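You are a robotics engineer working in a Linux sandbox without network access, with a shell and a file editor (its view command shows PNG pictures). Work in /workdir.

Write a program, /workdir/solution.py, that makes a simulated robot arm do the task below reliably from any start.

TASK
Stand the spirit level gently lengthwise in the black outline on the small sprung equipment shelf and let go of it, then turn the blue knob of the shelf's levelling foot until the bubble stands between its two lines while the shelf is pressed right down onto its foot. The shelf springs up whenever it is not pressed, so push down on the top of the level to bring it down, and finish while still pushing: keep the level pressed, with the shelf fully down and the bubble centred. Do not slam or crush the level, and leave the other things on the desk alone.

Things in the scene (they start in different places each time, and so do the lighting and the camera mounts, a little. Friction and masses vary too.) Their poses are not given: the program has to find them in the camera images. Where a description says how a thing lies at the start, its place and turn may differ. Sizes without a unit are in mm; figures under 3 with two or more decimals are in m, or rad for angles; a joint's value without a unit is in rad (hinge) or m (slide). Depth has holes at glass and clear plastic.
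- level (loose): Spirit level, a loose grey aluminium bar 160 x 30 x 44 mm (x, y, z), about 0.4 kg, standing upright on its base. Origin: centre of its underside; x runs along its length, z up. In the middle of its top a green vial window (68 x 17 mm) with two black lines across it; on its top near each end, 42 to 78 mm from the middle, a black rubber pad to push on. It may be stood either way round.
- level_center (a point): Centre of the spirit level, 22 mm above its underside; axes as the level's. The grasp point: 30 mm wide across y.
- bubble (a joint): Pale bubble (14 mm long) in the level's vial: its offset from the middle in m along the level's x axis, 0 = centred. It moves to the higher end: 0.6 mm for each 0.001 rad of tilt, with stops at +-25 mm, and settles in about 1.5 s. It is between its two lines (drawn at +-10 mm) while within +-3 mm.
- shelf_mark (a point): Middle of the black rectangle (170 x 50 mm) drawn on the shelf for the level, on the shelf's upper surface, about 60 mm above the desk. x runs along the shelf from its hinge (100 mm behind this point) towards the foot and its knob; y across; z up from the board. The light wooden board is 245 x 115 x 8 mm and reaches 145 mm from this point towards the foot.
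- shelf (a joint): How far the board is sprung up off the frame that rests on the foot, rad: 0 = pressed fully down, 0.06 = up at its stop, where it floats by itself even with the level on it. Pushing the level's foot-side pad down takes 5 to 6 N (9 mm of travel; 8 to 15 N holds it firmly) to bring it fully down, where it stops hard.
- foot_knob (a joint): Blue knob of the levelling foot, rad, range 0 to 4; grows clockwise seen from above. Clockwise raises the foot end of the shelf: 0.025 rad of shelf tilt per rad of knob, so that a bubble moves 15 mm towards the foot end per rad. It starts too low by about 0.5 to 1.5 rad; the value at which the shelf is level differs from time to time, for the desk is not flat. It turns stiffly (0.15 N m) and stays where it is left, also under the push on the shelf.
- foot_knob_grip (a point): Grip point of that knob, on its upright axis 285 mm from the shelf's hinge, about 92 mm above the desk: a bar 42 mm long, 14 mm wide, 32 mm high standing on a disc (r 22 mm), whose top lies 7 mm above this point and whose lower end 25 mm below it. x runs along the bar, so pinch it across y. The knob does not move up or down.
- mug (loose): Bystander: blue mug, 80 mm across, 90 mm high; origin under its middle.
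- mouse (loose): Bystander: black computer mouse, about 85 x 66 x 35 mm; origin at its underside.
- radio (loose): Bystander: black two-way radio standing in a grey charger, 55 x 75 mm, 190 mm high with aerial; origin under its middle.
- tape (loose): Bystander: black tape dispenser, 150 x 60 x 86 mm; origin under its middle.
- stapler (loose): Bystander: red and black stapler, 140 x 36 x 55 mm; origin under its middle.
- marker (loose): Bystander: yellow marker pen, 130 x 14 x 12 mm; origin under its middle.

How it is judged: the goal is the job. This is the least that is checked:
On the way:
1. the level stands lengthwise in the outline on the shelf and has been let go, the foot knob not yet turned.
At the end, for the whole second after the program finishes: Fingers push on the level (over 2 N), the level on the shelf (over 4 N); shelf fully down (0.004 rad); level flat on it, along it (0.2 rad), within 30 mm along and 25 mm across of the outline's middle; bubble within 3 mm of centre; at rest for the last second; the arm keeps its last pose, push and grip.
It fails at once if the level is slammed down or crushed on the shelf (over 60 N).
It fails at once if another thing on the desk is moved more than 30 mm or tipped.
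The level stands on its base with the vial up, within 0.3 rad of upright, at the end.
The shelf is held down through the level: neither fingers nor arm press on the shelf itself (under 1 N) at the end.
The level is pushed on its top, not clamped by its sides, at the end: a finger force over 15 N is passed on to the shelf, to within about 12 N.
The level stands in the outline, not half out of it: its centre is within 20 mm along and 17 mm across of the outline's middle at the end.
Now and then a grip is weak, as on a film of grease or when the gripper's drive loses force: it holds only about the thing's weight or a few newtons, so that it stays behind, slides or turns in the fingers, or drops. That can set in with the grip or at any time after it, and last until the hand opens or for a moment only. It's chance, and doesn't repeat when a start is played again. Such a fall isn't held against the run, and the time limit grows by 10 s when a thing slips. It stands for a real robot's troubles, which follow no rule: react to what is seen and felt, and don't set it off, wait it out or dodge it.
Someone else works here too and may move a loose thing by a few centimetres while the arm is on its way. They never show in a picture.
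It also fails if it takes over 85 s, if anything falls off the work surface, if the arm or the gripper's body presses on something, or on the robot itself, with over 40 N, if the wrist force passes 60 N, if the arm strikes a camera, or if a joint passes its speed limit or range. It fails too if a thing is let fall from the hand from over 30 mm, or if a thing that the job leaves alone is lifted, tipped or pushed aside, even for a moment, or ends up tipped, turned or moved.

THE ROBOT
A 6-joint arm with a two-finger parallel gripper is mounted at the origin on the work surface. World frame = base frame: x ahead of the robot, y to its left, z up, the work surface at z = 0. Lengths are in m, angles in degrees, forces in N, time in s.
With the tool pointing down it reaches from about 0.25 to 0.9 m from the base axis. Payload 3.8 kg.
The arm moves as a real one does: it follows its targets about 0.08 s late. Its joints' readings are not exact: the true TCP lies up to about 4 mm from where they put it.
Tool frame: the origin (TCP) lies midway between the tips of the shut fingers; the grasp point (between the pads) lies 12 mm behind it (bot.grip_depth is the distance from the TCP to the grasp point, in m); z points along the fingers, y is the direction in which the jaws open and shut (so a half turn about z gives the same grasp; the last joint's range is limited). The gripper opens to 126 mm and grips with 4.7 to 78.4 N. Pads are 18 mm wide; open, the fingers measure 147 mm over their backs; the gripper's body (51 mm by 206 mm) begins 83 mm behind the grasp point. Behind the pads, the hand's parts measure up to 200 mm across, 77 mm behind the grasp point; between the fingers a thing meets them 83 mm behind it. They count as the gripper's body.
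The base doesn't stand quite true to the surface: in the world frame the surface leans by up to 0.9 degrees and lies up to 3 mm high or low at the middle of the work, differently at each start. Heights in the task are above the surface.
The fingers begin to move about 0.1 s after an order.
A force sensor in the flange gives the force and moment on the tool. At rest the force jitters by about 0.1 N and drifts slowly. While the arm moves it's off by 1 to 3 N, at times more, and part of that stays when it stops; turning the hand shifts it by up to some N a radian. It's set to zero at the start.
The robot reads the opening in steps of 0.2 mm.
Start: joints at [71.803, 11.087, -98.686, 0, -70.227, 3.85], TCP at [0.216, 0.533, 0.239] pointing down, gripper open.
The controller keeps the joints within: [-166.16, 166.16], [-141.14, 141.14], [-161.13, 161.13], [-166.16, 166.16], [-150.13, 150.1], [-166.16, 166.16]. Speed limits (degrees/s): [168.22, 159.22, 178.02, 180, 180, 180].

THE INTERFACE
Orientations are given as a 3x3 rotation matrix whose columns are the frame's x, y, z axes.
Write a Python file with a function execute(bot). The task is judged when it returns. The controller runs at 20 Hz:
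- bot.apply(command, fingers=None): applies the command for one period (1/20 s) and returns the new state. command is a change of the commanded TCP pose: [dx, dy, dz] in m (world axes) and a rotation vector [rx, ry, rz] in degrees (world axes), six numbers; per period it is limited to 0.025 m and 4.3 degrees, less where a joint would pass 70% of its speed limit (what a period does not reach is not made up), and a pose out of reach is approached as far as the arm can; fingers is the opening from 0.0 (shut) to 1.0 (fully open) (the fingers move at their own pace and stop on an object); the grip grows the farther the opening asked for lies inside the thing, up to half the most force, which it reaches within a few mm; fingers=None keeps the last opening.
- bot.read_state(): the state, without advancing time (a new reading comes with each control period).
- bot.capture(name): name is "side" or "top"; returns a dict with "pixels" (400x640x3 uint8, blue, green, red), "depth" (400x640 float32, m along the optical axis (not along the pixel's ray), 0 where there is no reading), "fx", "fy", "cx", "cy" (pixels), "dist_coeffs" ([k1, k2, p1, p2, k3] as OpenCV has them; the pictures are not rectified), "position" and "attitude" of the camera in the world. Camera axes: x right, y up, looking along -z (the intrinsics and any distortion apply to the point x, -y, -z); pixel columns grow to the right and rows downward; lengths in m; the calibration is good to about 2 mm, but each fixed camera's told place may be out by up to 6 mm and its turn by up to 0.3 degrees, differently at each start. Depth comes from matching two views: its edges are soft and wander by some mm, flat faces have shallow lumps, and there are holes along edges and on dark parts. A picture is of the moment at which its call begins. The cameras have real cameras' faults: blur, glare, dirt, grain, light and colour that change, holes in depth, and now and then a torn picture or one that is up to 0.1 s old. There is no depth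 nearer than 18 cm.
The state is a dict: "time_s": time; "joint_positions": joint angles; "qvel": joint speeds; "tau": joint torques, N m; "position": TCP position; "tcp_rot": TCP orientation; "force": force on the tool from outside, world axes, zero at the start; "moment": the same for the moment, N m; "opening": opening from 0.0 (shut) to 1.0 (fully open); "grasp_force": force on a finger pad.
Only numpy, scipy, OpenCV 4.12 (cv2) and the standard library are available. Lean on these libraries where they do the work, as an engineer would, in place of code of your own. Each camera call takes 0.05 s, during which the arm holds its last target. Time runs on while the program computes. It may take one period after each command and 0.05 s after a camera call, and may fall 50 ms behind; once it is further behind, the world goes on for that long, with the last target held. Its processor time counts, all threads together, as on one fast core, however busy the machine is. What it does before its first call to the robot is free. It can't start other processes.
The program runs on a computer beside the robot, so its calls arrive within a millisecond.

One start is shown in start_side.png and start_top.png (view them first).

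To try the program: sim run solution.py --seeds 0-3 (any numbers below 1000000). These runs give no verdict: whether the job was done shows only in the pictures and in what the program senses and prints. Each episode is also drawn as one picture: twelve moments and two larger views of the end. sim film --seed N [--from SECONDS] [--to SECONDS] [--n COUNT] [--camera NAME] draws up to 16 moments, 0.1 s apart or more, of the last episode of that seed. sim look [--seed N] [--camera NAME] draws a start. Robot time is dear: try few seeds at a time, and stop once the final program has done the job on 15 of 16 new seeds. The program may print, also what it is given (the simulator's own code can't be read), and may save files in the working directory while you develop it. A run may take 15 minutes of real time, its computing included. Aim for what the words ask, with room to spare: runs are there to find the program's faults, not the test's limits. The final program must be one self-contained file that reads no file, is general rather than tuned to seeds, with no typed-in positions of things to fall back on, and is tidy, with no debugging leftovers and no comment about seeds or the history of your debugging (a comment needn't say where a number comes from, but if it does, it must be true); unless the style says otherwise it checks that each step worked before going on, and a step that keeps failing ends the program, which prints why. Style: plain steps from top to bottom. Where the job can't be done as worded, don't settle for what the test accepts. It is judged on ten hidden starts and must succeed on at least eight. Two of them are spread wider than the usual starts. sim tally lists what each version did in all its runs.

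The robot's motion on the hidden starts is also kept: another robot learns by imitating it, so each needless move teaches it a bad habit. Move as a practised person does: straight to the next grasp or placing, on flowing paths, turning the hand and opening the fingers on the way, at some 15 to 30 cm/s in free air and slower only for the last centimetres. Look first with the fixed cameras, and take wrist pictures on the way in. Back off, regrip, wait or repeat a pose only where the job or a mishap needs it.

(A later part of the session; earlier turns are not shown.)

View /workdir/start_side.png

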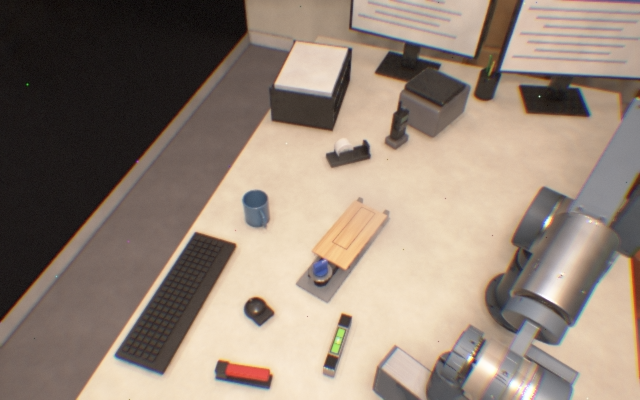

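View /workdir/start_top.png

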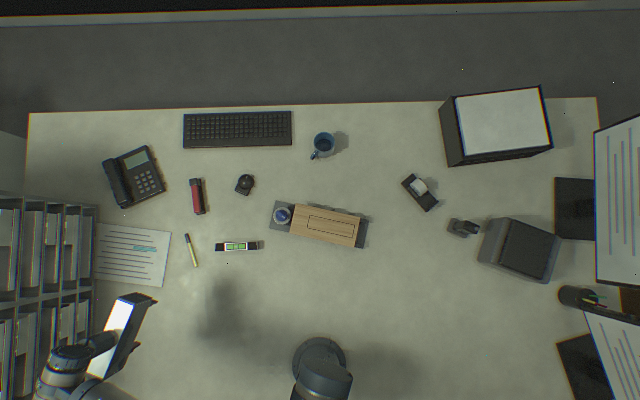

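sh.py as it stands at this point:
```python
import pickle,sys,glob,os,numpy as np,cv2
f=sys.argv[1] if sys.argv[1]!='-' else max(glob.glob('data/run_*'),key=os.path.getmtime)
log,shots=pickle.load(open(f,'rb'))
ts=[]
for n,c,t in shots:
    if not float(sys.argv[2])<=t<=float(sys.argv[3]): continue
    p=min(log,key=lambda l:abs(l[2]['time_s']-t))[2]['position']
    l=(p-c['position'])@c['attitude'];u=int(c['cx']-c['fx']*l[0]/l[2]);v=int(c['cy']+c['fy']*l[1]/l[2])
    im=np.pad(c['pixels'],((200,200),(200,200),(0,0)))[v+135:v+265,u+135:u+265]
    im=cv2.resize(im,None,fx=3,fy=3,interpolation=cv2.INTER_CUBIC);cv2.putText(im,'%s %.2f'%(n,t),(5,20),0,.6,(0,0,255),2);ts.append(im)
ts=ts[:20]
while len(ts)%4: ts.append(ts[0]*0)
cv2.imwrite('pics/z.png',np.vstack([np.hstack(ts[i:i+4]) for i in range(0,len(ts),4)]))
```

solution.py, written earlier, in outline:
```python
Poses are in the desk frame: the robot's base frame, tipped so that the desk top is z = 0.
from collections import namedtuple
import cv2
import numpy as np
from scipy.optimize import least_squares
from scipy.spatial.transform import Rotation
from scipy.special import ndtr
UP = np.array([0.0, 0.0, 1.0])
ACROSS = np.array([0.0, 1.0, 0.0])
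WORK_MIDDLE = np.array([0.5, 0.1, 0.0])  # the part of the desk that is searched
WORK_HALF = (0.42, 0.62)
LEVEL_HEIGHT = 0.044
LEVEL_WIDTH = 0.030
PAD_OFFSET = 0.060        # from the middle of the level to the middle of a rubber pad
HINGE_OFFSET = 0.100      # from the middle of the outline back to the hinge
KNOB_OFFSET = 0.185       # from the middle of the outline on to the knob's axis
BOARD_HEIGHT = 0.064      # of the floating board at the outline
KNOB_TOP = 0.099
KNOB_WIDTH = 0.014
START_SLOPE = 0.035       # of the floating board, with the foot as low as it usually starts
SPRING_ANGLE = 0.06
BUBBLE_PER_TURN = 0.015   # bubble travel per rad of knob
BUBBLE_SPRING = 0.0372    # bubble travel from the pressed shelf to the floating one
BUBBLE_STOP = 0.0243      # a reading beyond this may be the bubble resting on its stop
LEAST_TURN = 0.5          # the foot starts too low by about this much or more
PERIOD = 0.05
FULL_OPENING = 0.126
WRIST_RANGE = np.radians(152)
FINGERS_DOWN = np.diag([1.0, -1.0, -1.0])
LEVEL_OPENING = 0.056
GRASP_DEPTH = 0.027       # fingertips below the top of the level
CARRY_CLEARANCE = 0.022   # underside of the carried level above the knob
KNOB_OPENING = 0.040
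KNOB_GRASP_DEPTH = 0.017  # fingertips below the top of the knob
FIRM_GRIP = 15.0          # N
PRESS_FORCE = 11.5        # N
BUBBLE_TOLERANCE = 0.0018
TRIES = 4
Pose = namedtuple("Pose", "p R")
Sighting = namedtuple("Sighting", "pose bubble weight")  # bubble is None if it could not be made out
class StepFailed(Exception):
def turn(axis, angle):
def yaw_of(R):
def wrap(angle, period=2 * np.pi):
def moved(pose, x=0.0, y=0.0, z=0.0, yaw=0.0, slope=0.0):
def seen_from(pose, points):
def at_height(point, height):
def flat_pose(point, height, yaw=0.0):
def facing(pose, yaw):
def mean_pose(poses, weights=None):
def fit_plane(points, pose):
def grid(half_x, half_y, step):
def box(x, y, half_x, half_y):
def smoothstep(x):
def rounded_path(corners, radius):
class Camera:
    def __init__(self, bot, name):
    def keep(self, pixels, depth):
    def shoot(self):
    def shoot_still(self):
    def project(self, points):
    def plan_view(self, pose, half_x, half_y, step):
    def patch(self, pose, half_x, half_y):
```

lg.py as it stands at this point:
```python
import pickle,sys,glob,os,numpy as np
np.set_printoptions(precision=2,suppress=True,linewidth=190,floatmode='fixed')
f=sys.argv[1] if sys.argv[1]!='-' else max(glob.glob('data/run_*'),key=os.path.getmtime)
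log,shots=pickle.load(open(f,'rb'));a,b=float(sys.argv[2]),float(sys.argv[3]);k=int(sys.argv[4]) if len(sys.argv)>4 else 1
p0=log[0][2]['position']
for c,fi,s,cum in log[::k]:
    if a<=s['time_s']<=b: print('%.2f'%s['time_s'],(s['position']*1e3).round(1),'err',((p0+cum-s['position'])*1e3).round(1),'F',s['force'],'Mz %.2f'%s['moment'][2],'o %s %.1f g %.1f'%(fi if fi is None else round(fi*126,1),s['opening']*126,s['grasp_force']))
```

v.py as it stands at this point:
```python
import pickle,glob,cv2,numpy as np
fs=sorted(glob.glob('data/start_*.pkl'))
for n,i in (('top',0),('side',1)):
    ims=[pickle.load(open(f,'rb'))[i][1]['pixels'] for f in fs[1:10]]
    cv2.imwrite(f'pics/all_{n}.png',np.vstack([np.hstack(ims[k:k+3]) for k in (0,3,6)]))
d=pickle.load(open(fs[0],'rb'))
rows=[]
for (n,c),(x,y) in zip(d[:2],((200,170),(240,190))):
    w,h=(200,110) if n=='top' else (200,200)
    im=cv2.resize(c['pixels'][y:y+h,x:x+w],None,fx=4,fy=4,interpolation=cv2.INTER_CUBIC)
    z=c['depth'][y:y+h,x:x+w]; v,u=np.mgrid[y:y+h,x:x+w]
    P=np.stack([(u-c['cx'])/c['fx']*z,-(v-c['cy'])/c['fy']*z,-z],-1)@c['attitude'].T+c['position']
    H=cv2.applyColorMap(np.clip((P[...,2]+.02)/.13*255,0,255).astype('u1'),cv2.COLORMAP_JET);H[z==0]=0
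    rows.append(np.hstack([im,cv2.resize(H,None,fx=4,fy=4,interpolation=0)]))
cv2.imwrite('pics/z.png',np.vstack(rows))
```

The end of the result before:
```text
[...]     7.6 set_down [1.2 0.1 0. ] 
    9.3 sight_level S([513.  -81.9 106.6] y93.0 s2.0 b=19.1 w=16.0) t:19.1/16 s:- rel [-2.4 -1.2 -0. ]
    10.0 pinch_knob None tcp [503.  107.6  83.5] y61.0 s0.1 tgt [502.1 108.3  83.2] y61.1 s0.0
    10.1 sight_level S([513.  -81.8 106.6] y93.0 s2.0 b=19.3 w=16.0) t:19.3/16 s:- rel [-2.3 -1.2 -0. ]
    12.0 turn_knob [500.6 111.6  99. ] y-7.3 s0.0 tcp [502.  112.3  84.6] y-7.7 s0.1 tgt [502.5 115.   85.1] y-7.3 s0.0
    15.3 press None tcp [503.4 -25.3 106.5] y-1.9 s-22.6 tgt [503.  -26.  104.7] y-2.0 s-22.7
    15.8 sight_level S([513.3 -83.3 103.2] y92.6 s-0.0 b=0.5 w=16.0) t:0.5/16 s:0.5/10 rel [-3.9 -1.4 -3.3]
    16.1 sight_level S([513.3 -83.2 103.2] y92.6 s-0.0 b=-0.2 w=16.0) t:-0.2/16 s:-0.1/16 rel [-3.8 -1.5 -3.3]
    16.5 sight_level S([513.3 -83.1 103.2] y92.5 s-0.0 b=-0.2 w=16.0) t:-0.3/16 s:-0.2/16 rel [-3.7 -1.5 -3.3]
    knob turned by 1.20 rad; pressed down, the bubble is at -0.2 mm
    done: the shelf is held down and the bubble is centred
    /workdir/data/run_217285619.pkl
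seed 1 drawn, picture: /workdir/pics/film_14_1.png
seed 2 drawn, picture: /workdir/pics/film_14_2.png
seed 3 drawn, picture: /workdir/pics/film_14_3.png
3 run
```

```bash
cd /workdir; python3 lg.py data/run_217285619.pkl 9.3 15.4; echo; python3 lg.py data/run_217291585.pkl 16.8 17.5;  python3 lg.py data/run_217291585.pkl 21 23.2 2; python3 sh.py data/run_217291585.pkl 1 17
```

View /workdir/pics/z.png

```text
9.33 [502.60 110.00  82.40] err [ 0.30 -3.30 -1.70] F [-0.50 -0.45 -0.28] Mz 0.00 o None 39.9 g 0.0
9.38 [502.70 109.90  82.40] err [ 0.20 -3.20 -1.80] F [-0.62 -0.13 -0.70] Mz -0.00 o None 39.9 g 0.0
9.43 [502.90 109.60  82.40] err [ 0.00 -2.90 -1.80] F [-0.75 -0.09 -0.51] Mz -0.00 o 30.0 39.9 g 0.0
9.48 [503.10 109.20  82.40] err [-0.20 -2.50 -1.80] F [-0.53 -0.60 -0.08] Mz 0.00 o 28.0 39.9 g 0.0
9.53 [503.20 108.80  82.40] err [-0.30 -2.10 -1.80] F [-0.28 -0.26  0.14] Mz -0.00 o 26.0 35.3 g 0.0
9.58 [503.30 108.40  82.40] err [-0.40 -1.70 -1.80] F [-0.08 -0.30 -0.41] Mz 0.00 o 24.0 30.5 g 0.0
9.63 [503.40 108.10  82.40] err [-0.50 -1.40 -1.80] F [-0.25 -0.15 -0.36] Mz -0.00 o 22.0 27.7 g 0.0
9.68 [503.50 107.90  82.40] err [-0.50 -1.20 -1.80] F [-0.16 -0.12 -0.52] Mz 0.01 o 20.0 25.4 g 0.0
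9.73 [503.50 107.80  82.50] err [-0.60 -1.10 -1.80] F [-0.02 -0.34 -0.25] Mz -0.00 o 18.0 23.1 g 0.0
9.78 [503.60 107.70  82.50] err [-0.60 -1.00 -1.80] F [-0.10 -0.21 -0.40] Mz -0.00 o 16.0 21.0 g 0.0
9.83 [503.40 107.70  82.40] err [-0.40 -1.00 -1.70] F [-7.20  4.88  3.32] Mz -0.06 o 14.0 19.1 g 4.2
9.88 [503.00 107.60  82.30] err [-0.30 -0.60 -1.60] F [-19.30   5.36  19.13] Mz -0.00 o 12.0 17.3 g 10.0
9.93 [502.30 107.60  82.20] err [-0.60 -0.30 -1.10] F [-26.62  20.68  32.86] Mz 0.05 o 10.0 15.5 g 16.6
9.98 [501.70 107.60  82.10] err [-1.00  0.60 -0.30] F [-29.04  29.82  43.65] Mz 0.22 o 8.0 13.8 g 39.4
10.13 [501.60 107.80  82.10] err [-1.90  1.50  0.60] F [-26.07  24.15  46.39] Mz 0.33 o None 13.8 g 39.4
10.18 [501.50 108.00  82.20] err [-2.80  2.30  1.40] F [-18.90  16.10  33.70] Mz 0.31 o None 13.8 g 39.3
10.23 [501.10 108.30  82.40] err [-3.30  2.70  1.90] F [0.69 0.79 8.90] Mz 0.18 o None 13.8 g 39.1
10.28 [500.90 108.40  82.50] err [-3.00  2.70  2.00] F [ 9.09 -0.24 -6.73] Mz 0.16 o None 13.8 g 39.1
10.33 [500.80 108.40  82.50] err [-2.50  2.70  1.90] F [10.32  0.55 -6.65] Mz 0.16 o None 13.8 g 39.1
10.38 [500.80 108.40  82.50] err [-1.90  2.80  1.80] F [ 8.49  3.16 -5.06] Mz 0.18 o None 13.8 g 39.1
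10.43 [500.70 108.40  82.40] err [-1.40  2.90  1.70] F [ 5.18  4.91 -3.27] Mz 0.19 o None 13.8 g 39.1
10.48 [500.70 108.40  82.40] err [-1.00  3.20  1.60] F [ 3.37  7.38 -1.52] Mz 0.22 o None 13.8 g 39.1
10.53 [500.60 108.50  82.40] err [-0.80  3.50  1.60] F [ 1.58 10.43  0.53] Mz 0.24 o None 13.8 g 39.1
10.58 [500.50 108.70  82.40] err [-0.60  3.90  1.70] F [0.75 6.56 1.81] Mz 0.23 o None 13.8 g 39.1
10.63 [500.40 108.90  82.40] err [-0.40  3.90  1.70] F [-0.65 -1.19  3.35] Mz 0.18 o None 13.8 g 39.1
10.68 [500.30 109.10  82.40] err [-0.30  3.70  1.80] F [-1.60 -4.15  5.01] Mz 0.17 o None 13.8 g 39.1
10.73 [500.20 109.20  82.40] err [-0.30  3.40  1.90] F [-3.00 -1.36  6.93] Mz 0.19 o None 13.8 g 39.1
10.78 [500.20 109.20  82.40] err [-0.30  3.30  2.10] F [-7.52  3.81  8.84] Mz 0.22 o None 13.8 g 39.2
10.83 [500.10 109.30  82.40] err [-0.60  3.50  2.30] F [-10.34   8.14  10.89] Mz 0.25 o None 13.8 g 39.2
10.88 [500.00 109.60  82.40] err [-0.90  3.60  2.50] F [-7.12  4.21  8.69] Mz 0.23 o None 13.8 g 39.2
10.93 [499.80 109.90  82.40] err [-1.10  3.60  2.70] F [-4.79 -3.17  9.42] Mz 0.18 o None 13.8 g 39.1
10.98 [499.70 110.00  82.40] err [-1.30  3.30  2.90] F [-4.73 -2.42  7.58] Mz 0.18 o None 13.8 g 39.1
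11.03 [499.70 110.20  82.40] err [-1.40  3.00  3.00] F [-5.62 -1.05  7.13] Mz 0.19 o None 13.8 g 39.1
11.08 [499.60 110.30  82.40] err [-1.60  2.90  3.20] F [-5.57  3.29  6.65] Mz 0.21 o None 13.8 g 39.2
11.13 [499.60 110.40  82.40] err [-1.80  2.90  3.30] F [-5.10  4.22  2.42] Mz 0.21 o None 13.8 g 39.2
11.18 [499.50 110.60  82.50] err [-1.90  2.90  3.30] F [ 0.06  4.64 -4.24] Mz 0.21 o None 13.8 g 39.1
11.23 [499.30 110.80  82.50] err [-1.70  3.00  3.20] F [ 4.37  1.58 -7.54] Mz 0.19 o None 13.8 g 39.1
11.28 [499.30 111.00  82.50] err [-1.50  2.90  3.00] F [ 5.96 -0.33 -9.65] Mz 0.18 o None 13.8 g 39.1
11.33 [499.30 111.10  82.50] err [-1.10  2.80  2.90] F [ 6.22  1.58 -9.54] Mz 0.19 o None 13.8 g 39.1
11.38 [499.30 111.20  82.50] err [-0.80  2.80  2.70] F [ 6.14  4.24 -9.32] Mz 0.21 o None 13.8 g 39.1
11.43 [499.30 111.20  82.50] err [-0.50  3.00  2.50] F [  5.98   5.97 -10.27] Mz 0.21 o None 13.8 g 39.1
11.48 [499.30 111.30  82.50] err [-0.10  3.20  2.30] F [  5.79   4.85 -11.28] Mz 0.21 o None 13.8 g 39.1
11.53 [499.30 111.50  82.50] err [0.20 3.30 2.10] F [  7.41   2.47 -10.90] Mz 0.19 o None 13.8 g 39.1
11.58 [499.20 111.50  82.50] err [0.60 3.40 1.90] F [  8.20   0.56 -11.14] Mz 0.17 o None 13.8 g 39.1
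11.63 [499.20 111.60  82.50] err [1.00 3.40 1.70] F [  8.53   0.40 -11.17] Mz 0.17 o None 13.8 g 39.1
11.68 [499.20 111.60  82.50] err [1.50 3.40 1.50] F [  8.59   0.66 -11.80] Mz 0.18 o None 13.8 g 39.1
11.73 [499.20 111.60  82.50] err [1.90 3.50 1.30] F [  8.49   0.69 -10.95] Mz 0.18 o None 13.8 g 39.1
11.78 [499.30 111.60  82.40] err [1.90 3.40 1.30] F [ 3.38 -0.55 -1.78] Mz 0.17 o 40.0 13.8 g 39.1
11.83 [499.40 111.60  82.40] err [1.80 3.40 1.30] F [-1.46 -1.99  2.51] Mz 0.16 o 40.0 13.8 g 39.1
11.88 [499.70 111.30  82.50] err [1.40 3.70 1.20] F [ 0.40 -2.43 -0.76] Mz -0.02 o 40.0 18.7 g 0.0
11.93 [500.10 111.60  82.80] err [1.10 3.40 1.00] F [ 0.81 -2.11 -0.99] Mz -0.01 o 40.0 27.7 g 0.0
11.98 [500.60 112.30  83.20] err [0.50 2.70 0.60] F [ 0.51 -2.15 -1.23] Mz -0.02 o 40.0 35.5 g 0.0
12.03 [501.30 113.20  83.70] err [-0.10  1.80  1.00] F [-0.05 -2.34 -1.03] Mz -0.01 o None 38.5 g 0.0
12.08 [501.40 113.90  84.20] err [-0.30  1.10  3.00] F [ 0.40 -2.38 -0.87] Mz -0.02 o None 39.5 g 0.0
12.13 [500.50 114.20  84.80] err [0.50 0.90 6.50] F [ 0.84 -1.89 -1.27] Mz -0.01 o None 39.9 g 0.0
12.18 [499.30 114.20  86.40] err [ 1.70  0.90 10.80] F [-0.05 -2.53 -1.63] Mz -0.01 o None 39.9 g 0.0
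12.23 [498.40 114.20  90.50] err [ 2.40  0.80 14.30] F [ 0.30 -3.01 -2.10] Mz -0.01 o None 39.9 g 0.0
12.28 [498.10 114.30  97.50] err [ 2.60  0.30 16.60] F [-0.48 -1.71 -1.38] Mz -0.01 o 0.0 39.9 g 0.0
12.33 [498.20 114.30 106.70] err [ 2.40 -1.90 16.60] F [ 0.43 -2.68 -1.04] Mz -0.02 o 0.0 39.9 g 0.0
12.38 [497.90 114.20 117.00] err [ 2.60 -5.70 13.50] F [-0.21 -1.33 -0.54] Mz -0.01 o 0.0 35.1 g 0.0
12.43 [498.10 113.20 126.70] err [  2.30 -10.40   9.20] F [-0.86 -0.50 -0.80] Mz -0.02 o 0.0 26.1 g 0.0
12.48 [498.90 109.70 134.60] err [  1.40 -14.50   5.00] F [ 0.84 -0.64 -1.14] Mz -0.01 o 0.0 15.7 g 0.0
12.53 [499.80 104.00 141.50] err [  0.50 -18.30   0.00] F [ 0.31 -1.46  1.26] Mz -0.02 o 0.0 6.0 g 0.0
12.58 [500.30  95.60 146.30] err [  0.10 -21.40  -4.60] F [-0.17 -0.91 -0.17] Mz -0.03 o 0.0 2.1 g 0.0
12.63 [500.30  84.80 148.70] err [  0.20 -23.70  -7.00] F [ 0.24 -1.44  0.53] Mz -0.02 o 0.0 0.7 g 0.0
12.68 [500.00  72.10 149.40] err [  0.50 -24.70  -7.60] F [-0.27 -0.39  0.57] Mz -0.02 o 0.0 0.5 g 0.0
12.73 [500.50  58.30 149.10] err [  0.10 -24.70  -7.40] F [ 0.39 -0.73 -0.79] Mz -0.01 o 0.0 0.5 g 0.0
12.78 [501.60  44.40 148.40] err [ -1.00 -24.50  -6.60] F [-0.02 -1.52 -0.60] Mz -0.01 o 0.0 0.5 g 0.0
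12.83 [503.10  30.80 147.30] err [ -2.40 -23.40  -5.50] F [ 0.20 -2.80 -1.06] Mz 0.01 o 0.0 0.5 g 0.0
12.88 [504.40  18.00 145.90] err [ -3.70 -21.40  -4.70] F [ 1.62 -1.62 -1.49] Mz 0.02 o 0.0 0.5 g 0.0
12.93 [505.20   6.60 144.20] err [ -4.40 -19.00  -4.40] F [ 2.01 -0.60 -1.42] Mz 0.03 o 0.0 0.5 g 0.0
12.98 [505.30  -3.30 142.30] err [ -4.50 -16.20  -4.90] F [ 1.63 -1.61 -1.06] Mz 0.03 o 0.0 0.5 g 0.0
13.03 [504.70 -11.60 139.90] err [ -3.80 -12.40  -6.10] F [ 1.15 -2.43 -0.70] Mz 0.03 o 0.0 0.5 g 0.0
13.08 [504.10 -17.90 137.80] err [-3.20 -7.90 -7.60] F [ 0.14 -2.76 -1.45] Mz 0.03 o 0.0 0.5 g 0.0
13.13 [503.30 -22.10 136.20] err [-2.30 -3.90 -8.50] F [ 0.37 -3.16 -0.74] Mz 0.04 o 0.0 0.5 g 0.0
13.18 [502.50 -23.90 134.10] err [-1.50 -2.10 -7.30] F [ 0.24 -2.48 -1.22] Mz 0.02 o 0.0 0.5 g 0.0
13.23 [502.10 -24.30 131.90] err [-1.10 -1.70 -5.20] F [ 0.11 -2.76 -1.43] Mz 0.01 o None 0.5 g 0.0
13.28 [501.50 -24.40 130.70] err [-0.50 -1.60 -4.00] F [-0.07 -2.70 -1.17] Mz 0.00 o None 0.5 g 0.0
13.33 [501.30 -24.40 130.20] err [-0.30 -1.60 -3.50] F [-0.30 -1.79 -1.23] Mz -0.00 o None 0.5 g 0.0
13.38 [501.40 -24.40 129.90] err [-0.40 -1.60 -3.20] F [ 0.58 -2.05 -1.17] Mz 0.00 o None 0.5 g 0.0
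13.43 [501.60 -24.30 129.70] err [-0.60 -1.60 -3.90] F [ 0.60 -2.03 -0.96] Mz 0.00 o None 0.5 g 0.0
13.48 [501.90 -24.30 129.00] err [-0.90 -1.70 -4.30] F [ 0.64 -1.93 -0.55] Mz 0.00 o None 0.5 g 0.0
13.53 [502.10 -24.20 127.90] err [-1.00 -1.70 -4.10] F [ 0.26 -1.75 -1.38] Mz -0.00 o None 0.5 g 0.0
13.58 [501.90 -24.30 126.40] err [-0.80 -1.70 -3.70] F [ 0.17 -2.04 -2.12] Mz -0.00 o None 0.5 g 0.0
13.63 [501.50 -24.40 124.90] err [-0.40 -1.60 -3.20] F [ 0.59 -1.66 -1.02] Mz -0.00 o None 0.5 g 0.0
13.68 [501.30 -24.60 123.50] err [-0.20 -1.40 -2.80] F [ 0.33 -2.06 -0.49] Mz 0.00 o None 0.5 g 0.0
13.73 [501.10 -24.80 122.20] err [-0.00 -1.10 -2.50] F [-0.22 -2.56 -1.03] Mz -0.01 o None 0.5 g 0.0
13.78 [501.10 -25.00 121.10] err [ 0.00 -1.00 -2.40] F [-0.43 -2.54 -0.06] Mz -0.00 o None 0.5 g 0.0
13.83 [501.20 -25.10 120.10] err [-0.00 -0.90 -2.40] F [ 0.64 -2.00 -0.45] Mz -0.00 o None 0.5 g 0.0
13.88 [501.40 -25.50 119.20] err [-0.20 -0.50 -2.50] F [ 0.26 -2.19 -0.69] Mz 0.01 o None 0.5 g 0.0
13.93 [501.50 -25.60 118.20] err [-0.30 -0.40 -2.50] F [-0.05 -1.69 -0.68] Mz -0.01 o None 0.5 g 0.0
13.98 [501.50 -25.60 117.20] err [-0.30 -0.40 -2.50] F [-0.23 -1.74 -0.78] Mz -0.00 o None 0.5 g 0.0
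14.03 [501.50 -25.50 116.30] err [-0.30 -0.50 -2.50] F [-0.40 -1.60 -0.35] Mz -0.01 o None 0.5 g 0.2
14.08 [501.50 -25.50 115.40] err [-0.30 -0.50 -2.60] F [-0.41 -0.57  2.59] Mz -0.07 o None 0.5 g 1.7
14.13 [501.50 -25.50 114.50] err [-0.30 -0.50 -2.70] F [-0.51 -0.57  2.62] Mz -0.10 o None 0.5 g 1.8
14.18 [501.60 -25.50 113.50] err [-0.40 -0.50 -2.80] F [-0.36 -0.50  3.33] Mz -0.10 o None 0.5 g 1.9
14.23 [501.70 -25.40 112.50] err [-0.40 -0.60 -2.80] F [ 0.23 -0.68  3.08] Mz -0.11 o None 0.5 g 2.1
14.28 [501.70 -25.40 111.50] err [-0.40 -0.60 -2.80] F [ 0.29 -0.72  3.31] Mz -0.12 o None 0.5 g 2.2
14.33 [501.70 -25.40 110.50] err [-0.40 -0.60 -2.00] F [ 0.36 -0.27  3.87] Mz -0.12 o None 0.5 g 2.3
14.38 [501.60 -25.40 109.70] err [-0.30 -0.60 -1.60] F [ 0.49 -0.73  3.88] Mz -0.13 o None 0.5 g 2.4
14.43 [501.50 -25.40 109.30] err [-0.20 -0.60 -1.50] F [ 0.77 -0.70  4.06] Mz -0.13 o None 0.5 g 2.4
14.48 [501.50 -25.40 109.00] err [-0.20 -0.60 -1.50] F [ 0.15 -0.55  3.86] Mz -0.13 o None 0.5 g 2.5
14.53 [501.60 -25.40 108.80] err [-0.30 -0.60 -1.60] F [-0.33 -0.34  4.15] Mz -0.14 o None 0.5 g 2.5
14.58 [501.60 -25.40 108.60] err [-0.30 -0.60 -1.70] F [-0.46 -0.44  4.33] Mz -0.14 o None 0.5 g 2.6
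14.63 [501.70 -25.40 108.40] err [-0.30 -0.60 -1.70] F [-0.79 -0.40  4.09] Mz -0.14 o None 0.5 g 2.6
14.68 [501.70 -25.40 108.10] err [-0.30 -0.60 -1.70] F [-0.64 -0.06  4.17] Mz -0.15 o None 0.5 g 2.6
14.73 [501.70 -25.30 107.80] err [-0.30 -0.60 -1.70] F [-0.74  0.15  4.54] Mz -0.15 o None 0.5 g 2.7
14.78 [501.70 -25.30 107.50] err [-0.30 -0.70 -1.70] F [-0.66 -0.41  4.24] Mz -0.15 o None 0.5 g 2.7
14.83 [501.70 -25.30 107.20] err [-0.30 -0.70 -1.70] F [-0.83 -0.45  4.57] Mz -0.15 o None 0.5 g 2.8
14.88 [501.70 -25.30 106.90] err [-0.30 -0.70 -1.80] F [-0.73 -0.06  4.73] Mz -0.16 o None 0.5 g 2.8
14.93 [501.70 -25.30 106.60] err [-0.30 -0.70 -1.80] F [-0.50 -0.22  4.81] Mz -0.16 o None 0.5 g 2.8
14.98 [501.70 -25.30 106.30] err [-0.30 -0.70 -1.80] F [-0.50 -0.13  4.89] Mz -0.16 o None 0.5 g 2.9
15.03 [501.70 -25.30 106.00] err [-0.40 -0.70 -1.80] F [-0.67 -0.34  4.44] Mz -0.16 o None 0.5 g 2.9
15.08 [501.70 -25.30 105.70] err [-0.30 -0.70 -1.80] F [-0.86 -0.52  4.88] Mz -0.17 o None 0.5 g 3.0
15.13 [501.70 -25.30 105.50] err [-0.30 -0.70 -1.90] F [-0.40  0.22  7.29] Mz -0.20 o None 0.5 g 4.1
15.18 [501.70 -25.30 105.40] err [-0.30 -0.70 -2.00] F [-0.12  0.52  8.97] Mz -0.22 o None 0.5 g 4.9
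15.23 [501.70 -25.30 105.20] err [-0.30 -0.70 -1.90] F [-0.41  0.46 10.04] Mz -0.24 o None 0.5 g 5.5
15.28 [501.70 -25.30 105.10] err [-0.30 -0.70 -1.80] F [-0.17  0.75 10.48] Mz -0.25 o None 0.5 g 5.7
15.33 [501.70 -25.30 105.10] err [-0.30 -0.70 -1.80] F [-0.08  0.91 10.42] Mz -0.26 o None 0.5 g 5.6
15.38 [501.70 -25.30 105.10] err [-0.30 -0.70 -1.80] F [-0.15  0.84 10.68] Mz -0.26 o None 0.5 g 5.6

16.82 [ 476.90 -167.20  106.20] err [-0.30 -0.90 -0.80] F [-1.25  2.31 11.80] Mz -0.29 o None 0.5 g 5.3
16.87 [ 476.90 -167.20  106.20] err [-0.40 -0.90  1.80] F [-1.28  2.18 11.89] Mz -0.28 o None 0.5 g 5.3
16.92 [ 476.90 -167.20  106.20] err [-0.30 -0.70  6.00] F [-1.07  2.39 11.72] Mz -0.29 o None 0.5 g 5.3
16.97 [ 476.50 -167.10  106.60] err [ 0.40  0.40 11.40] F [ 0.35 -0.65  4.19] Mz -0.06 o None 0.5 g 2.4
17.02 [ 474.80 -166.50  109.20] err [ 3.00  3.00 15.30] F [-0.16 -3.12  1.99] Mz 0.14 o None 0.5 g 1.6
17.07 [ 473.00 -164.80  114.40] err [ 6.30  6.50 15.30] F [-2.47 -2.89  0.72] Mz 0.16 o None 0.5 g 0.9
17.12 [ 473.80 -161.90  121.10] err [ 7.50 10.90 12.20] F [-2.88 -0.64 -0.66] Mz -0.01 o 40.0 0.5 g 0.0
17.17 [ 477.50 -156.40  127.30] err [ 6.40 14.80  8.00] F [-4.02 -3.26  0.88] Mz 0.01 o 40.0 0.5 g 0.0
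17.22 [ 481.90 -147.10  132.20] err [ 5.20 16.90  3.60] F [-3.83 -1.43 -0.01] Mz -0.02 o 40.0 5.3 g 0.0
17.27 [ 489.30 -136.40  135.10] err [ 1.20 18.00  0.80] F [ 0.16 -1.32  1.26] Mz -0.01 o 40.0 14.3 g 0.0
17.32 [ 495.90 -124.60  136.00] err [-2.50 16.60  0.10] F [ 1.08 -0.07  1.82] Mz -0.02 o 40.0 24.9 g 0.0
17.37 [ 498.60 -112.70  136.60] err [-2.50 14.50 -0.40] F [-0.39  1.15  0.04] Mz -0.03 o 40.0 34.1 g 0.0
17.42 [ 499.40 -101.60  137.30] err [-0.50 13.30 -0.90] F [-1.80 -0.68  0.14] Mz -0.04 o 40.0 38.1 g 0.0
17.47 [500.50 -91.30 137.90] err [ 1.30 13.40 -1.40] F [-2.62 -2.23 -1.58] Mz -0.02 o 40.0 39.2 g 0.0
21.02 [ 476.40 -167.50  132.50] err [ 0.10 -0.80 -3.50] F [-1.61 -0.23  0.59] Mz -0.03 o None 0.5 g 0.0
21.12 [ 476.70 -167.80  132.00] err [-0.30 -0.50 -4.00] F [-2.01 -0.50  0.90] Mz -0.02 o None 0.5 g 0.0
21.22 [ 477.20 -168.00  130.10] err [-0.70 -0.20 -4.20] F [-2.31 -0.42  0.94] Mz -0.03 o None 0.5 g 0.0
21.32 [ 476.70 -168.00  127.10] err [-0.20 -0.20 -3.20] F [-1.86 -0.57  0.53] Mz -0.02 o None 0.5 g 0.0
21.42 [ 476.30 -168.00  124.50] err [ 0.20 -0.20 -2.50] F [-1.46 -0.71  0.27] Mz -0.03 o None 0.5 g 0.0
21.52 [ 476.40 -168.00  122.40] err [ 0.10 -0.10 -2.40] F [-1.76 -1.20  0.62] Mz -0.03 o None 0.5 g 0.0
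21.62 [ 476.50 -168.10  120.40] err [ 0.00 -0.10 -2.40] F [-1.97 -1.19  0.65] Mz -0.02 o None 0.5 g 0.0
21.72 [ 476.50 -168.10  118.40] err [ 0.00 -0.00 -2.40] F [-2.35 -1.53  1.78] Mz -0.04 o None 0.5 g 0.2
21.82 [ 476.50 -168.10  116.70] err [ 0.00 -0.00 -2.70] F [-1.17 -0.34  3.95] Mz -0.12 o None 0.5 g 1.7
21.92 [ 476.70 -168.10  114.70] err [-0.10  0.00 -2.70] F [-1.11 -0.67  4.79] Mz -0.13 o None 0.5 g 1.9
22.02 [ 476.70 -167.70  112.60] err [-0.20 -0.40 -2.00] F [-0.96 -0.89  4.79] Mz -0.14 o None 0.5 g 2.1
22.12 [ 476.70 -167.30  111.50] err [-0.20 -0.80 -1.40] F [-0.99  0.19  5.24] Mz -0.14 o None 0.5 g 2.2
22.22 [ 476.90 -167.20  111.00] err [-0.30 -0.90 -1.50] F [-1.05  0.89  5.55] Mz -0.17 o None 0.5 g 2.3
22.32 [ 476.90 -167.10  110.50] err [-0.40 -0.90 -1.60] F [-1.56  0.62  5.50] Mz -0.17 o None 0.5 g 2.4
22.42 [ 476.90 -167.10  109.90] err [-0.30 -0.90 -1.60] F [-1.35  0.15  5.69] Mz -0.17 o None 0.5 g 2.4
22.52 [ 476.90 -167.10  109.20] err [-0.30 -0.90 -1.50] F [-1.52  0.07  5.43] Mz -0.18 o None 0.5 g 2.5
22.62 [ 476.90 -167.10  108.60] err [-0.30 -0.90 -1.50] F [-1.59 -0.20  5.65] Mz -0.18 o None 0.5 g 2.6
22.72 [ 476.90 -167.10  108.00] err [-0.30 -0.90 -1.60] F [-1.42  0.46  5.95] Mz -0.19 o None 0.5 g 2.7
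22.82 [ 476.90 -167.10  107.50] err [-0.30 -0.90 -1.60] F [-1.49  0.58  6.68] Mz -0.20 o None 0.5 g 2.8
22.92 [ 476.90 -167.10  107.00] err [-0.30 -0.90 -1.80] F [-1.31  1.46  9.97] Mz -0.24 o None 0.5 g 4.4
23.02 [ 476.90 -167.10  106.80] err [-0.30 -1.00 -1.60] F [-1.15  1.98 11.55] Mz -0.28 o None 0.5 g 5.2
23.12 [ 476.90 -167.10  106.80] err [-0.30 -0.90 -1.50] F [-1.39  1.74 11.40] Mz -0.28 o None 0.5 g 5.2
```

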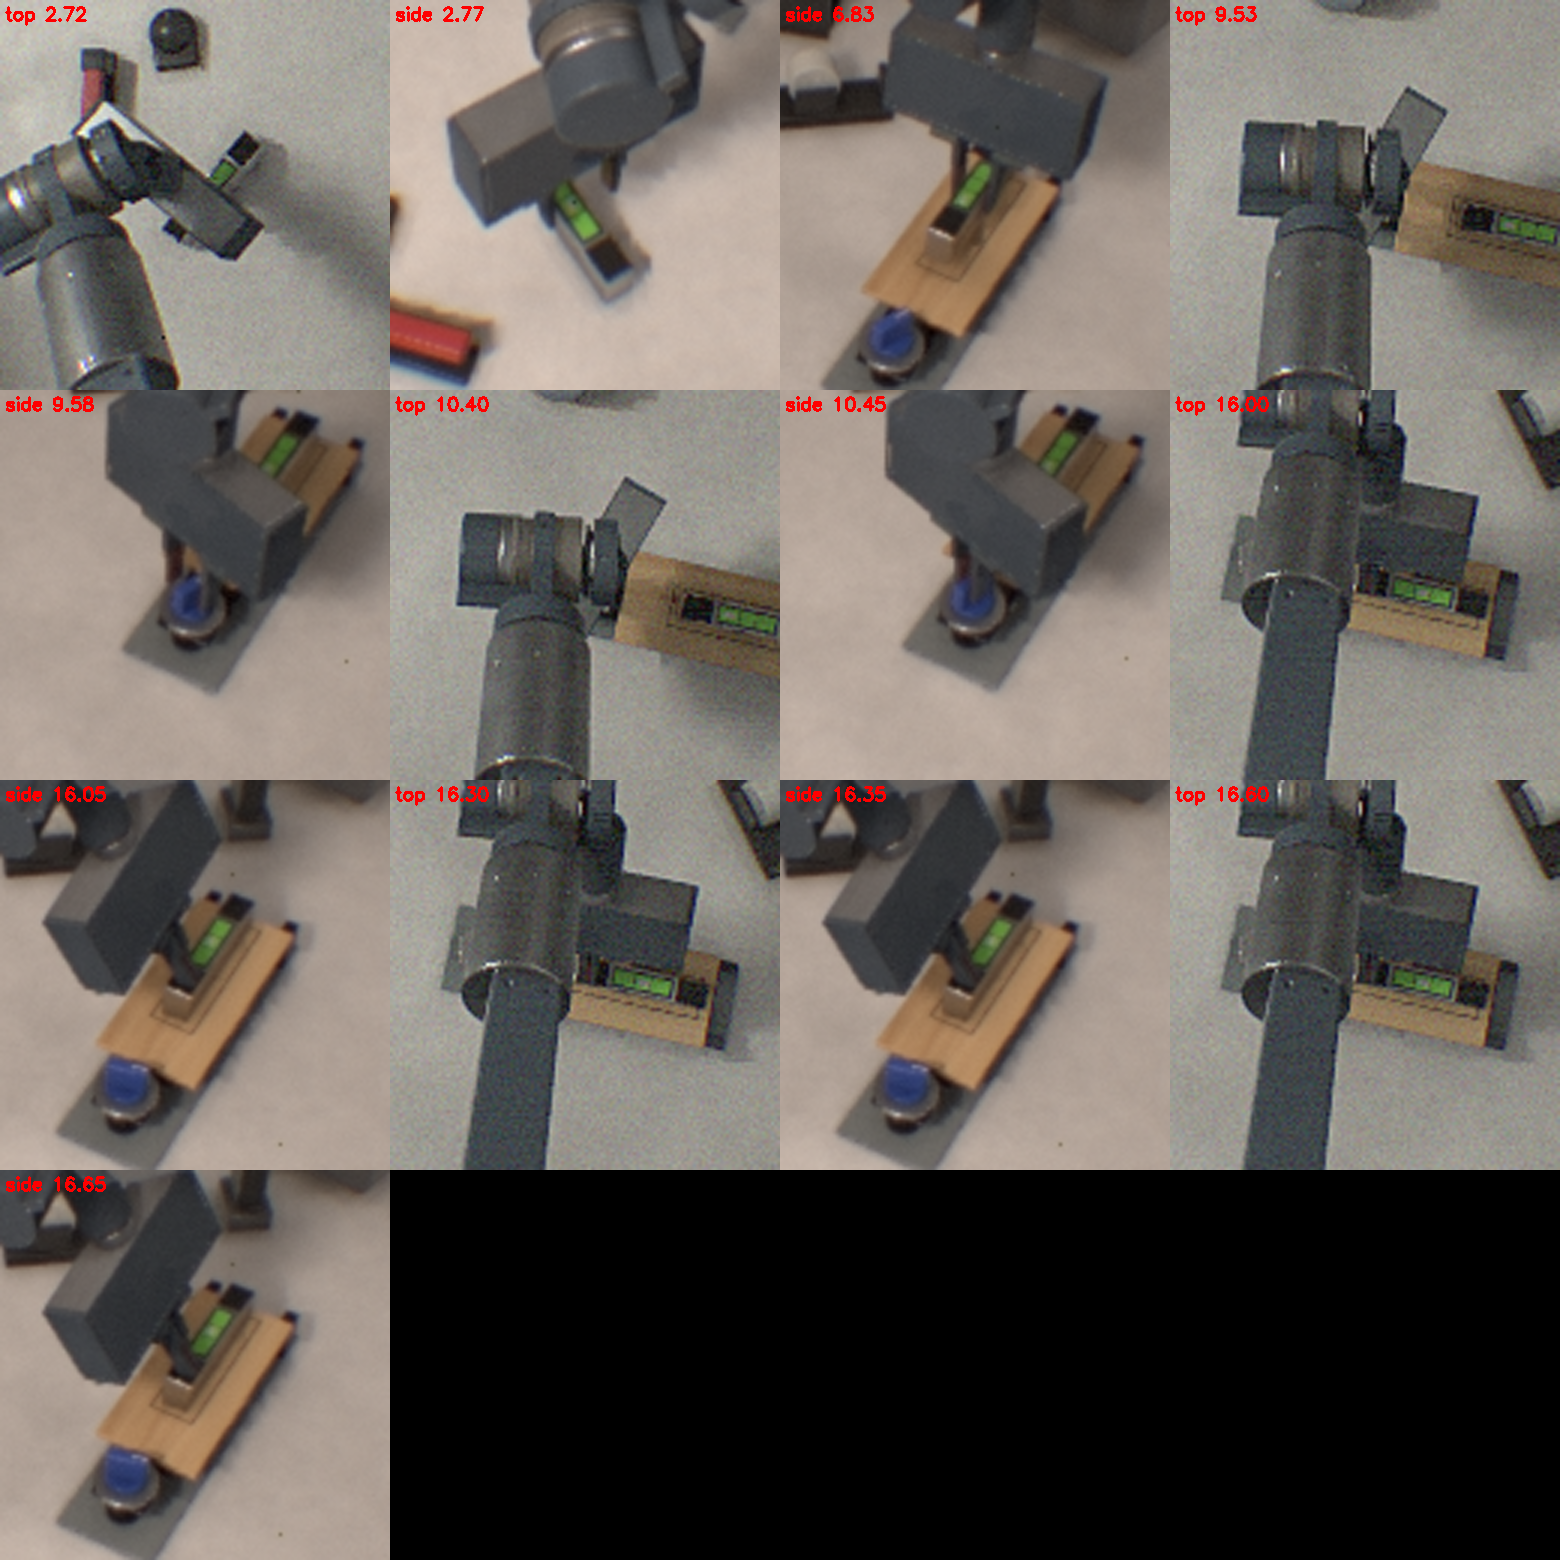

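```bash
cd /workdir; cat > t2.py <<'E'
import pickle,glob,sys
import solution as S
from solution import *
np.set_printoptions(precision=1,suppress=True,linewidth=170)
class B:
    def __init__(s,shots): s.d={n:[c[1] for c in shots if c[0]==n][:3] for n in('top','side')}; s.i={'top':0,'side':0}
    def capture(s,n): c=s.d[n][s.i[n]%len(s.d[n])]; s.i[n]+=1; return c
def load(f):
    d=pickle.load(open(f,'rb')); log,shots=d if isinstance(d,tuple) else (None,d)
    if '217043169' in f: return log,shots,survey(B(shots[:2]))
    return log,shots,survey(B(shots))
if __name__=='__main__':
  for f in sorted(glob.glob('data/run_*')):
    log,shots,(cams,desk,mark,knob,level)=load(f)
    for n,c,t in shots:
        if n=='side' and 5<t<7.5:
            st=[l[2] for l in log if l[2]['time_s']<=t+.11][-1]
            hand=Pose(WORK_MIDDLE+seen_from(desk,st['position']),desk.R.T@st['tcp_rot']@FINGERS_DOWN)
            cams[1].keep(c['pixels'],c['depth'])
            x,y,z=seen_from(hand,cams[1].patch(moved(hand,z=.13),.09,.14)[2]).T
            print(f,t,[(round(z0*1e3),round(np.median(x[k])*1e3,1),k.sum()) for z0 in np.arange(.09,.19,.015) if (k:=(abs(y)<.09)&(abs(x-.025)<.02)&(abs(z-z0)<.0075)).any()])
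E
python3 t2.py
cat > t3.py <<'E'
from t2 import *
D=[]
for f in sorted(glob.glob('data/start_*')):
    log,shots,(cams,desk,mark,knob,level)=load(f)
    for c in cams: D.append(('desk',c,c.colour,c.depth,facing(level,np.pi/2)))
    print(np.degrees(wrap(yaw_of(knob.R)-yaw_of(mark.R),np.pi)).round(),end=' ')
for f in sorted(glob.glob('data/run_*')):
    log,shots,(cams,desk,mark,knob,level)=load(f)
    for n,c,t in shots:
        if t>9:
            cam=cams[n=='side'];cam.keep(c['pixels'],c['depth']);s=sight_level([cam],moved(mark,z=.042),.02)
            if s: D.append(('%s %.0f'%(f[-8:-4],t),cam,cam.colour,cam.depth,s.pose))
def mk(rise=0,bx=6,by=4,lw=.8,mult=0,asym=1,pad=0,fx=37,fy=11.5,gx=34,gy=8.5,pw=13.5):
  def dr(hits_mm,q):
    shift_x, shift_y, turn_centirad, bubble, fringe_x, fringe_y, blur = q
    fringe = np.array([[-1.0*asym], [0.0], [1.0]])
    x, y = shifted(hits_mm, shift_x + fringe * fringe_x, shift_y + fringe * fringe_y, turn_centirad / 100)
    blur = np.hypot(blur, 1.0);sl=G['sl']
    vial_y, pad_y = soft_bar(y, gy, blur), soft_bar(y+pad*sl[1], pw, blur)
    ln=soft_bar(np.abs(x) - 10, lw, blur);px=x+pad*sl[0]
    return [soft_bar(x, gx, blur) * vial_y,soft_bar(x - bubble+rise*sl[0], bx, blur) * soft_bar(y+rise*sl[1], by, blur)*(1-mult*ln),ln * vial_y,soft_bar(x, fx, blur) * soft_bar(y, fy, blur),
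            soft_bar(px - 60, 18, blur) * pad_y, soft_bar(px + 60, 18, blur) * pad_y,np.ones_like(x), x / 80, y / 15 * (1 - vial_y)]
  return dr
G={}
bm=S.best_mix
def spy(a,v):
    r=bm(a,v);G['m']=r[0].std()/v.std(-1).mean();return r
S.best_mix=spy
def ev(show=0,**k):
    S.level_drawing=mk(**k);R=[]
    for tag,c,col,dep,p in D:
        c.colour,c.depth=col,dep;e=seen_from(p,c.pose.p);G['sl']=e[:2]/e[2]
        s=fit_level(c,p);R.append((tag,c.name,np.nan if not s or s.bubble is None else s.bubble*1e3,G['m']))
    o=''
    for n in('top','side'):
        b=np.array([r[2] for r in R if r[0]=='desk' and r[1]==n]);o+=' %s %.2f+-%.2f mis %.4f'%(n,np.nanmean(b),np.nanstd(b),np.mean([r[3] for r in R if r[1]==n]))
    d=np.array([b[2]-a[2] for a,b in zip(R,R[1:]) if a[0]!='desk' and a[1]=='top' and b[1]=='side' and abs(a[2])<5])
    print(k,o,'side-top %.2f+-%.2f'%(np.nanmean(d),np.nanstd(d)),'stop',np.array([r[2] for r in R if r[0].startswith('3169') and r[2]>20]))
print()
if __name__=='__main__':
  for k in [{},dict(rise=1),dict(rise=2),dict(pad=1),dict(pad=-1),dict(mult=1),dict(asym=1.3),dict(asym=.7),dict(bx=5),dict(bx=7),dict(by=3),dict(by=5),dict(fx=38),dict(fx=36.3),dict(fy=11),dict(fy=12),dict(gx=33.5),dict(gx=34.5),dict(pw=13),dict(pw=14.5)]: ev(**k)
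E
python3 t3.py
```

```text
data/run_217043169.pkl 6.1667 [(90, np.float64(20.5), np.int64(70)), (105, np.float64(24.8), np.int64(150)), (120, np.float64(25.5), np.int64(250)), (135, np.float64(25.4), np.int64(246)), (150, np.float64(24.7), np.int64(252)), (165, np.float64(24.5), np.int64(258)), (180, np.float64(24.2), np.int64(269))]
data/run_217285619.pkl 6.475 [(90, np.float64(12.2), np.int64(36)), (105, np.float64(19.4), np.int64(114)), (120, np.float64(21.8), np.int64(244)), (135, np.float64(22.3), np.int64(250)), (150, np.float64(22.6), np.int64(261)), (165, np.float64(22.4), np.int64(278)), (180, np.float64(23.5), np.int64(252))]
data/run_217286234.pkl 6.375 [(90, np.float64(16.7), np.int64(56)), (105, np.float64(22.8), np.int64(147)), (120, np.float64(25.3), np.int64(228)), (135, np.float64(25.8), np.int64(259)), (150, np.float64(24.6), np.int64(265)), (165, np.float64(24.2), np.int64(257)), (180, np.float64(24.7), np.int64(265))]
data/run_217291585.pkl 6.8333 [(90, np.float64(18.3), np.int64(51)), (105, np.float64(25.3), np.int64(131)), (120, np.float64(26.8), np.int64(218)), (135, np.float64(26.6), np.int64(230)), (150, np.float64(27.7), np.int64(221)), (165, np.float64(28.7), np.int64(214)), (180, np.float64(29.0), np.int64(255))]
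-26.0 -28.0 -17.0 -30.0 -33.0 -18.0 -35.0 -20.0 -27.0 -14.0 
{}  top -0.27+-0.27 mis 0.2757 side -0.42+-0.52 mis 0.2099 side-top 0.15+-0.83 stop [25.8 24.9 25.8 25.1 25.1 25.8 23.1]
{'rise': 1}  top -0.45+-0.27 mis 0.2761 side -0.13+-0.49 mis 0.2097 side-top 0.94+-0.86 stop [25.9 25.6 25.8 25.8 25.1 25.8 23.8]
{'rise': 2}  top -0.63+-0.31 mis 0.2771 side 0.17+-0.53 mis 0.2099 side-top 1.78+-0.89 stop [25.9 26.2 25.9 26.5 25.2 25.8 24.5]
{'pad': 1}  top -0.17+-0.27 mis 0.2748 side -0.70+-0.63 mis 0.2155 side-top -0.32+-0.79 stop [25.8 24.1 25.8 24.4 25.1 25.8 22.5]
{'pad': -1}  top -0.38+-0.27 mis 0.2785 side -0.14+-0.47 mis 0.2085 side-top 0.68+-0.87 stop [25.9 25.7 25.8 25.8 25.1 25.8 23.8]
{'mult': 1}  top -0.28+-0.27 mis 0.2758 side -0.45+-0.57 mis 0.2102 side-top 0.18+-0.82 stop [25.8 24.9 25.8 25.1 25.1 25.8 23.1]
{'asym': 1.3}  top -0.16+-0.29 mis 0.2757 side -0.31+-0.53 mis 0.2096 side-top 0.14+-0.85 stop [25.8 24.9 25.8 25.1 25.1 25.8 23.1]
{'asym': 0.7}  top -0.43+-0.27 mis 0.2767 side -0.57+-0.54 mis 0.2105 side-top 0.16+-0.81 stop [25.8 24.9 25.8 25.1 25.1 25.8 23.1]
{'bx': 5}  top -0.22+-0.32 mis 0.2804 side -0.39+-0.53 mis 0.2116 side-top 0.26+-0.82 stop [26.  24.8 26.  25.  24.7 25.7 23.1]
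{'bx': 7}  top -0.13+-0.31 mis 0.2769 side -0.50+-0.54 mis 0.2095 side-top 0.12+-0.61 stop [26.3 24.9 26.3 25.2 25.2 25.6 23.2]
{'by': 3}  top -0.25+-0.23 mis 0.2750 side -0.41+-0.52 mis 0.2117 side-top 0.05+-0.80 stop [25.9 24.8 25.8 25.1 25.1 25.8 23.1]
{'by': 5}  top -0.21+-0.26 mis 0.2807 side -0.44+-0.53 mis 0.2091 side-top 0.24+-0.83 stop [25.7 24.9 25.7 25.1 25.  25.7 23.1]
{'fx': 38}  top -0.31+-0.27 mis 0.2985 side -0.37+-0.57 mis 0.2196 side-top 0.20+-0.78 stop [25.7 24.8 25.6 25.  24.9 25.6 23.1]
{'fx': 36.3}  top -0.19+-0.28 mis 0.2835 side -0.42+-0.53 mis 0.2087 side-top 0.09+-0.87 stop [25.9 24.7 25.9 25.  25.3 25.9 23.1]
{'fy': 11}  top -0.30+-0.27 mis 0.2932 side -0.41+-0.56 mis 0.2191 side-top 0.19+-0.83 stop [25.8 25.  25.8 25.2 25.2 25.8 23.2]
{'fy': 12}  top -0.23+-0.25 mis 0.2758 side -0.43+-0.51 mis 0.2049 side-top 0.11+-0.80 stop [25.8 24.8 25.8 25.  25.  25.8 23. ]
{'gx': 33.5}  top -0.26+-0.27 mis 0.2775 side -0.43+-0.53 mis 0.2156 side-top 0.29+-0.86 stop [25.9 25.2 25.9 25.4 25.1 25.8 23.4]
{'gx': 34.5}  top -0.25+-0.26 mis 0.2817 side -0.41+-0.52 mis 0.2072 side-top 0.02+-0.80 stop [25.8 24.6 25.8 24.8 25.  25.7 22.9]
{'pw': 13}  top -0.26+-0.26 mis 0.2875 side -0.42+-0.53 mis 0.2131 side-top 0.12+-0.77 stop [25.8 24.8 25.8 25.  25.1 25.8 23.1]
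{'pw': 14.5}  top -0.21+-0.24 mis 0.2716 side -0.42+-0.51 mis 0.2128 side-top 0.16+-0.83 stop [25.8 25.  25.8 25.2 25.1 25.8 23.1]
```

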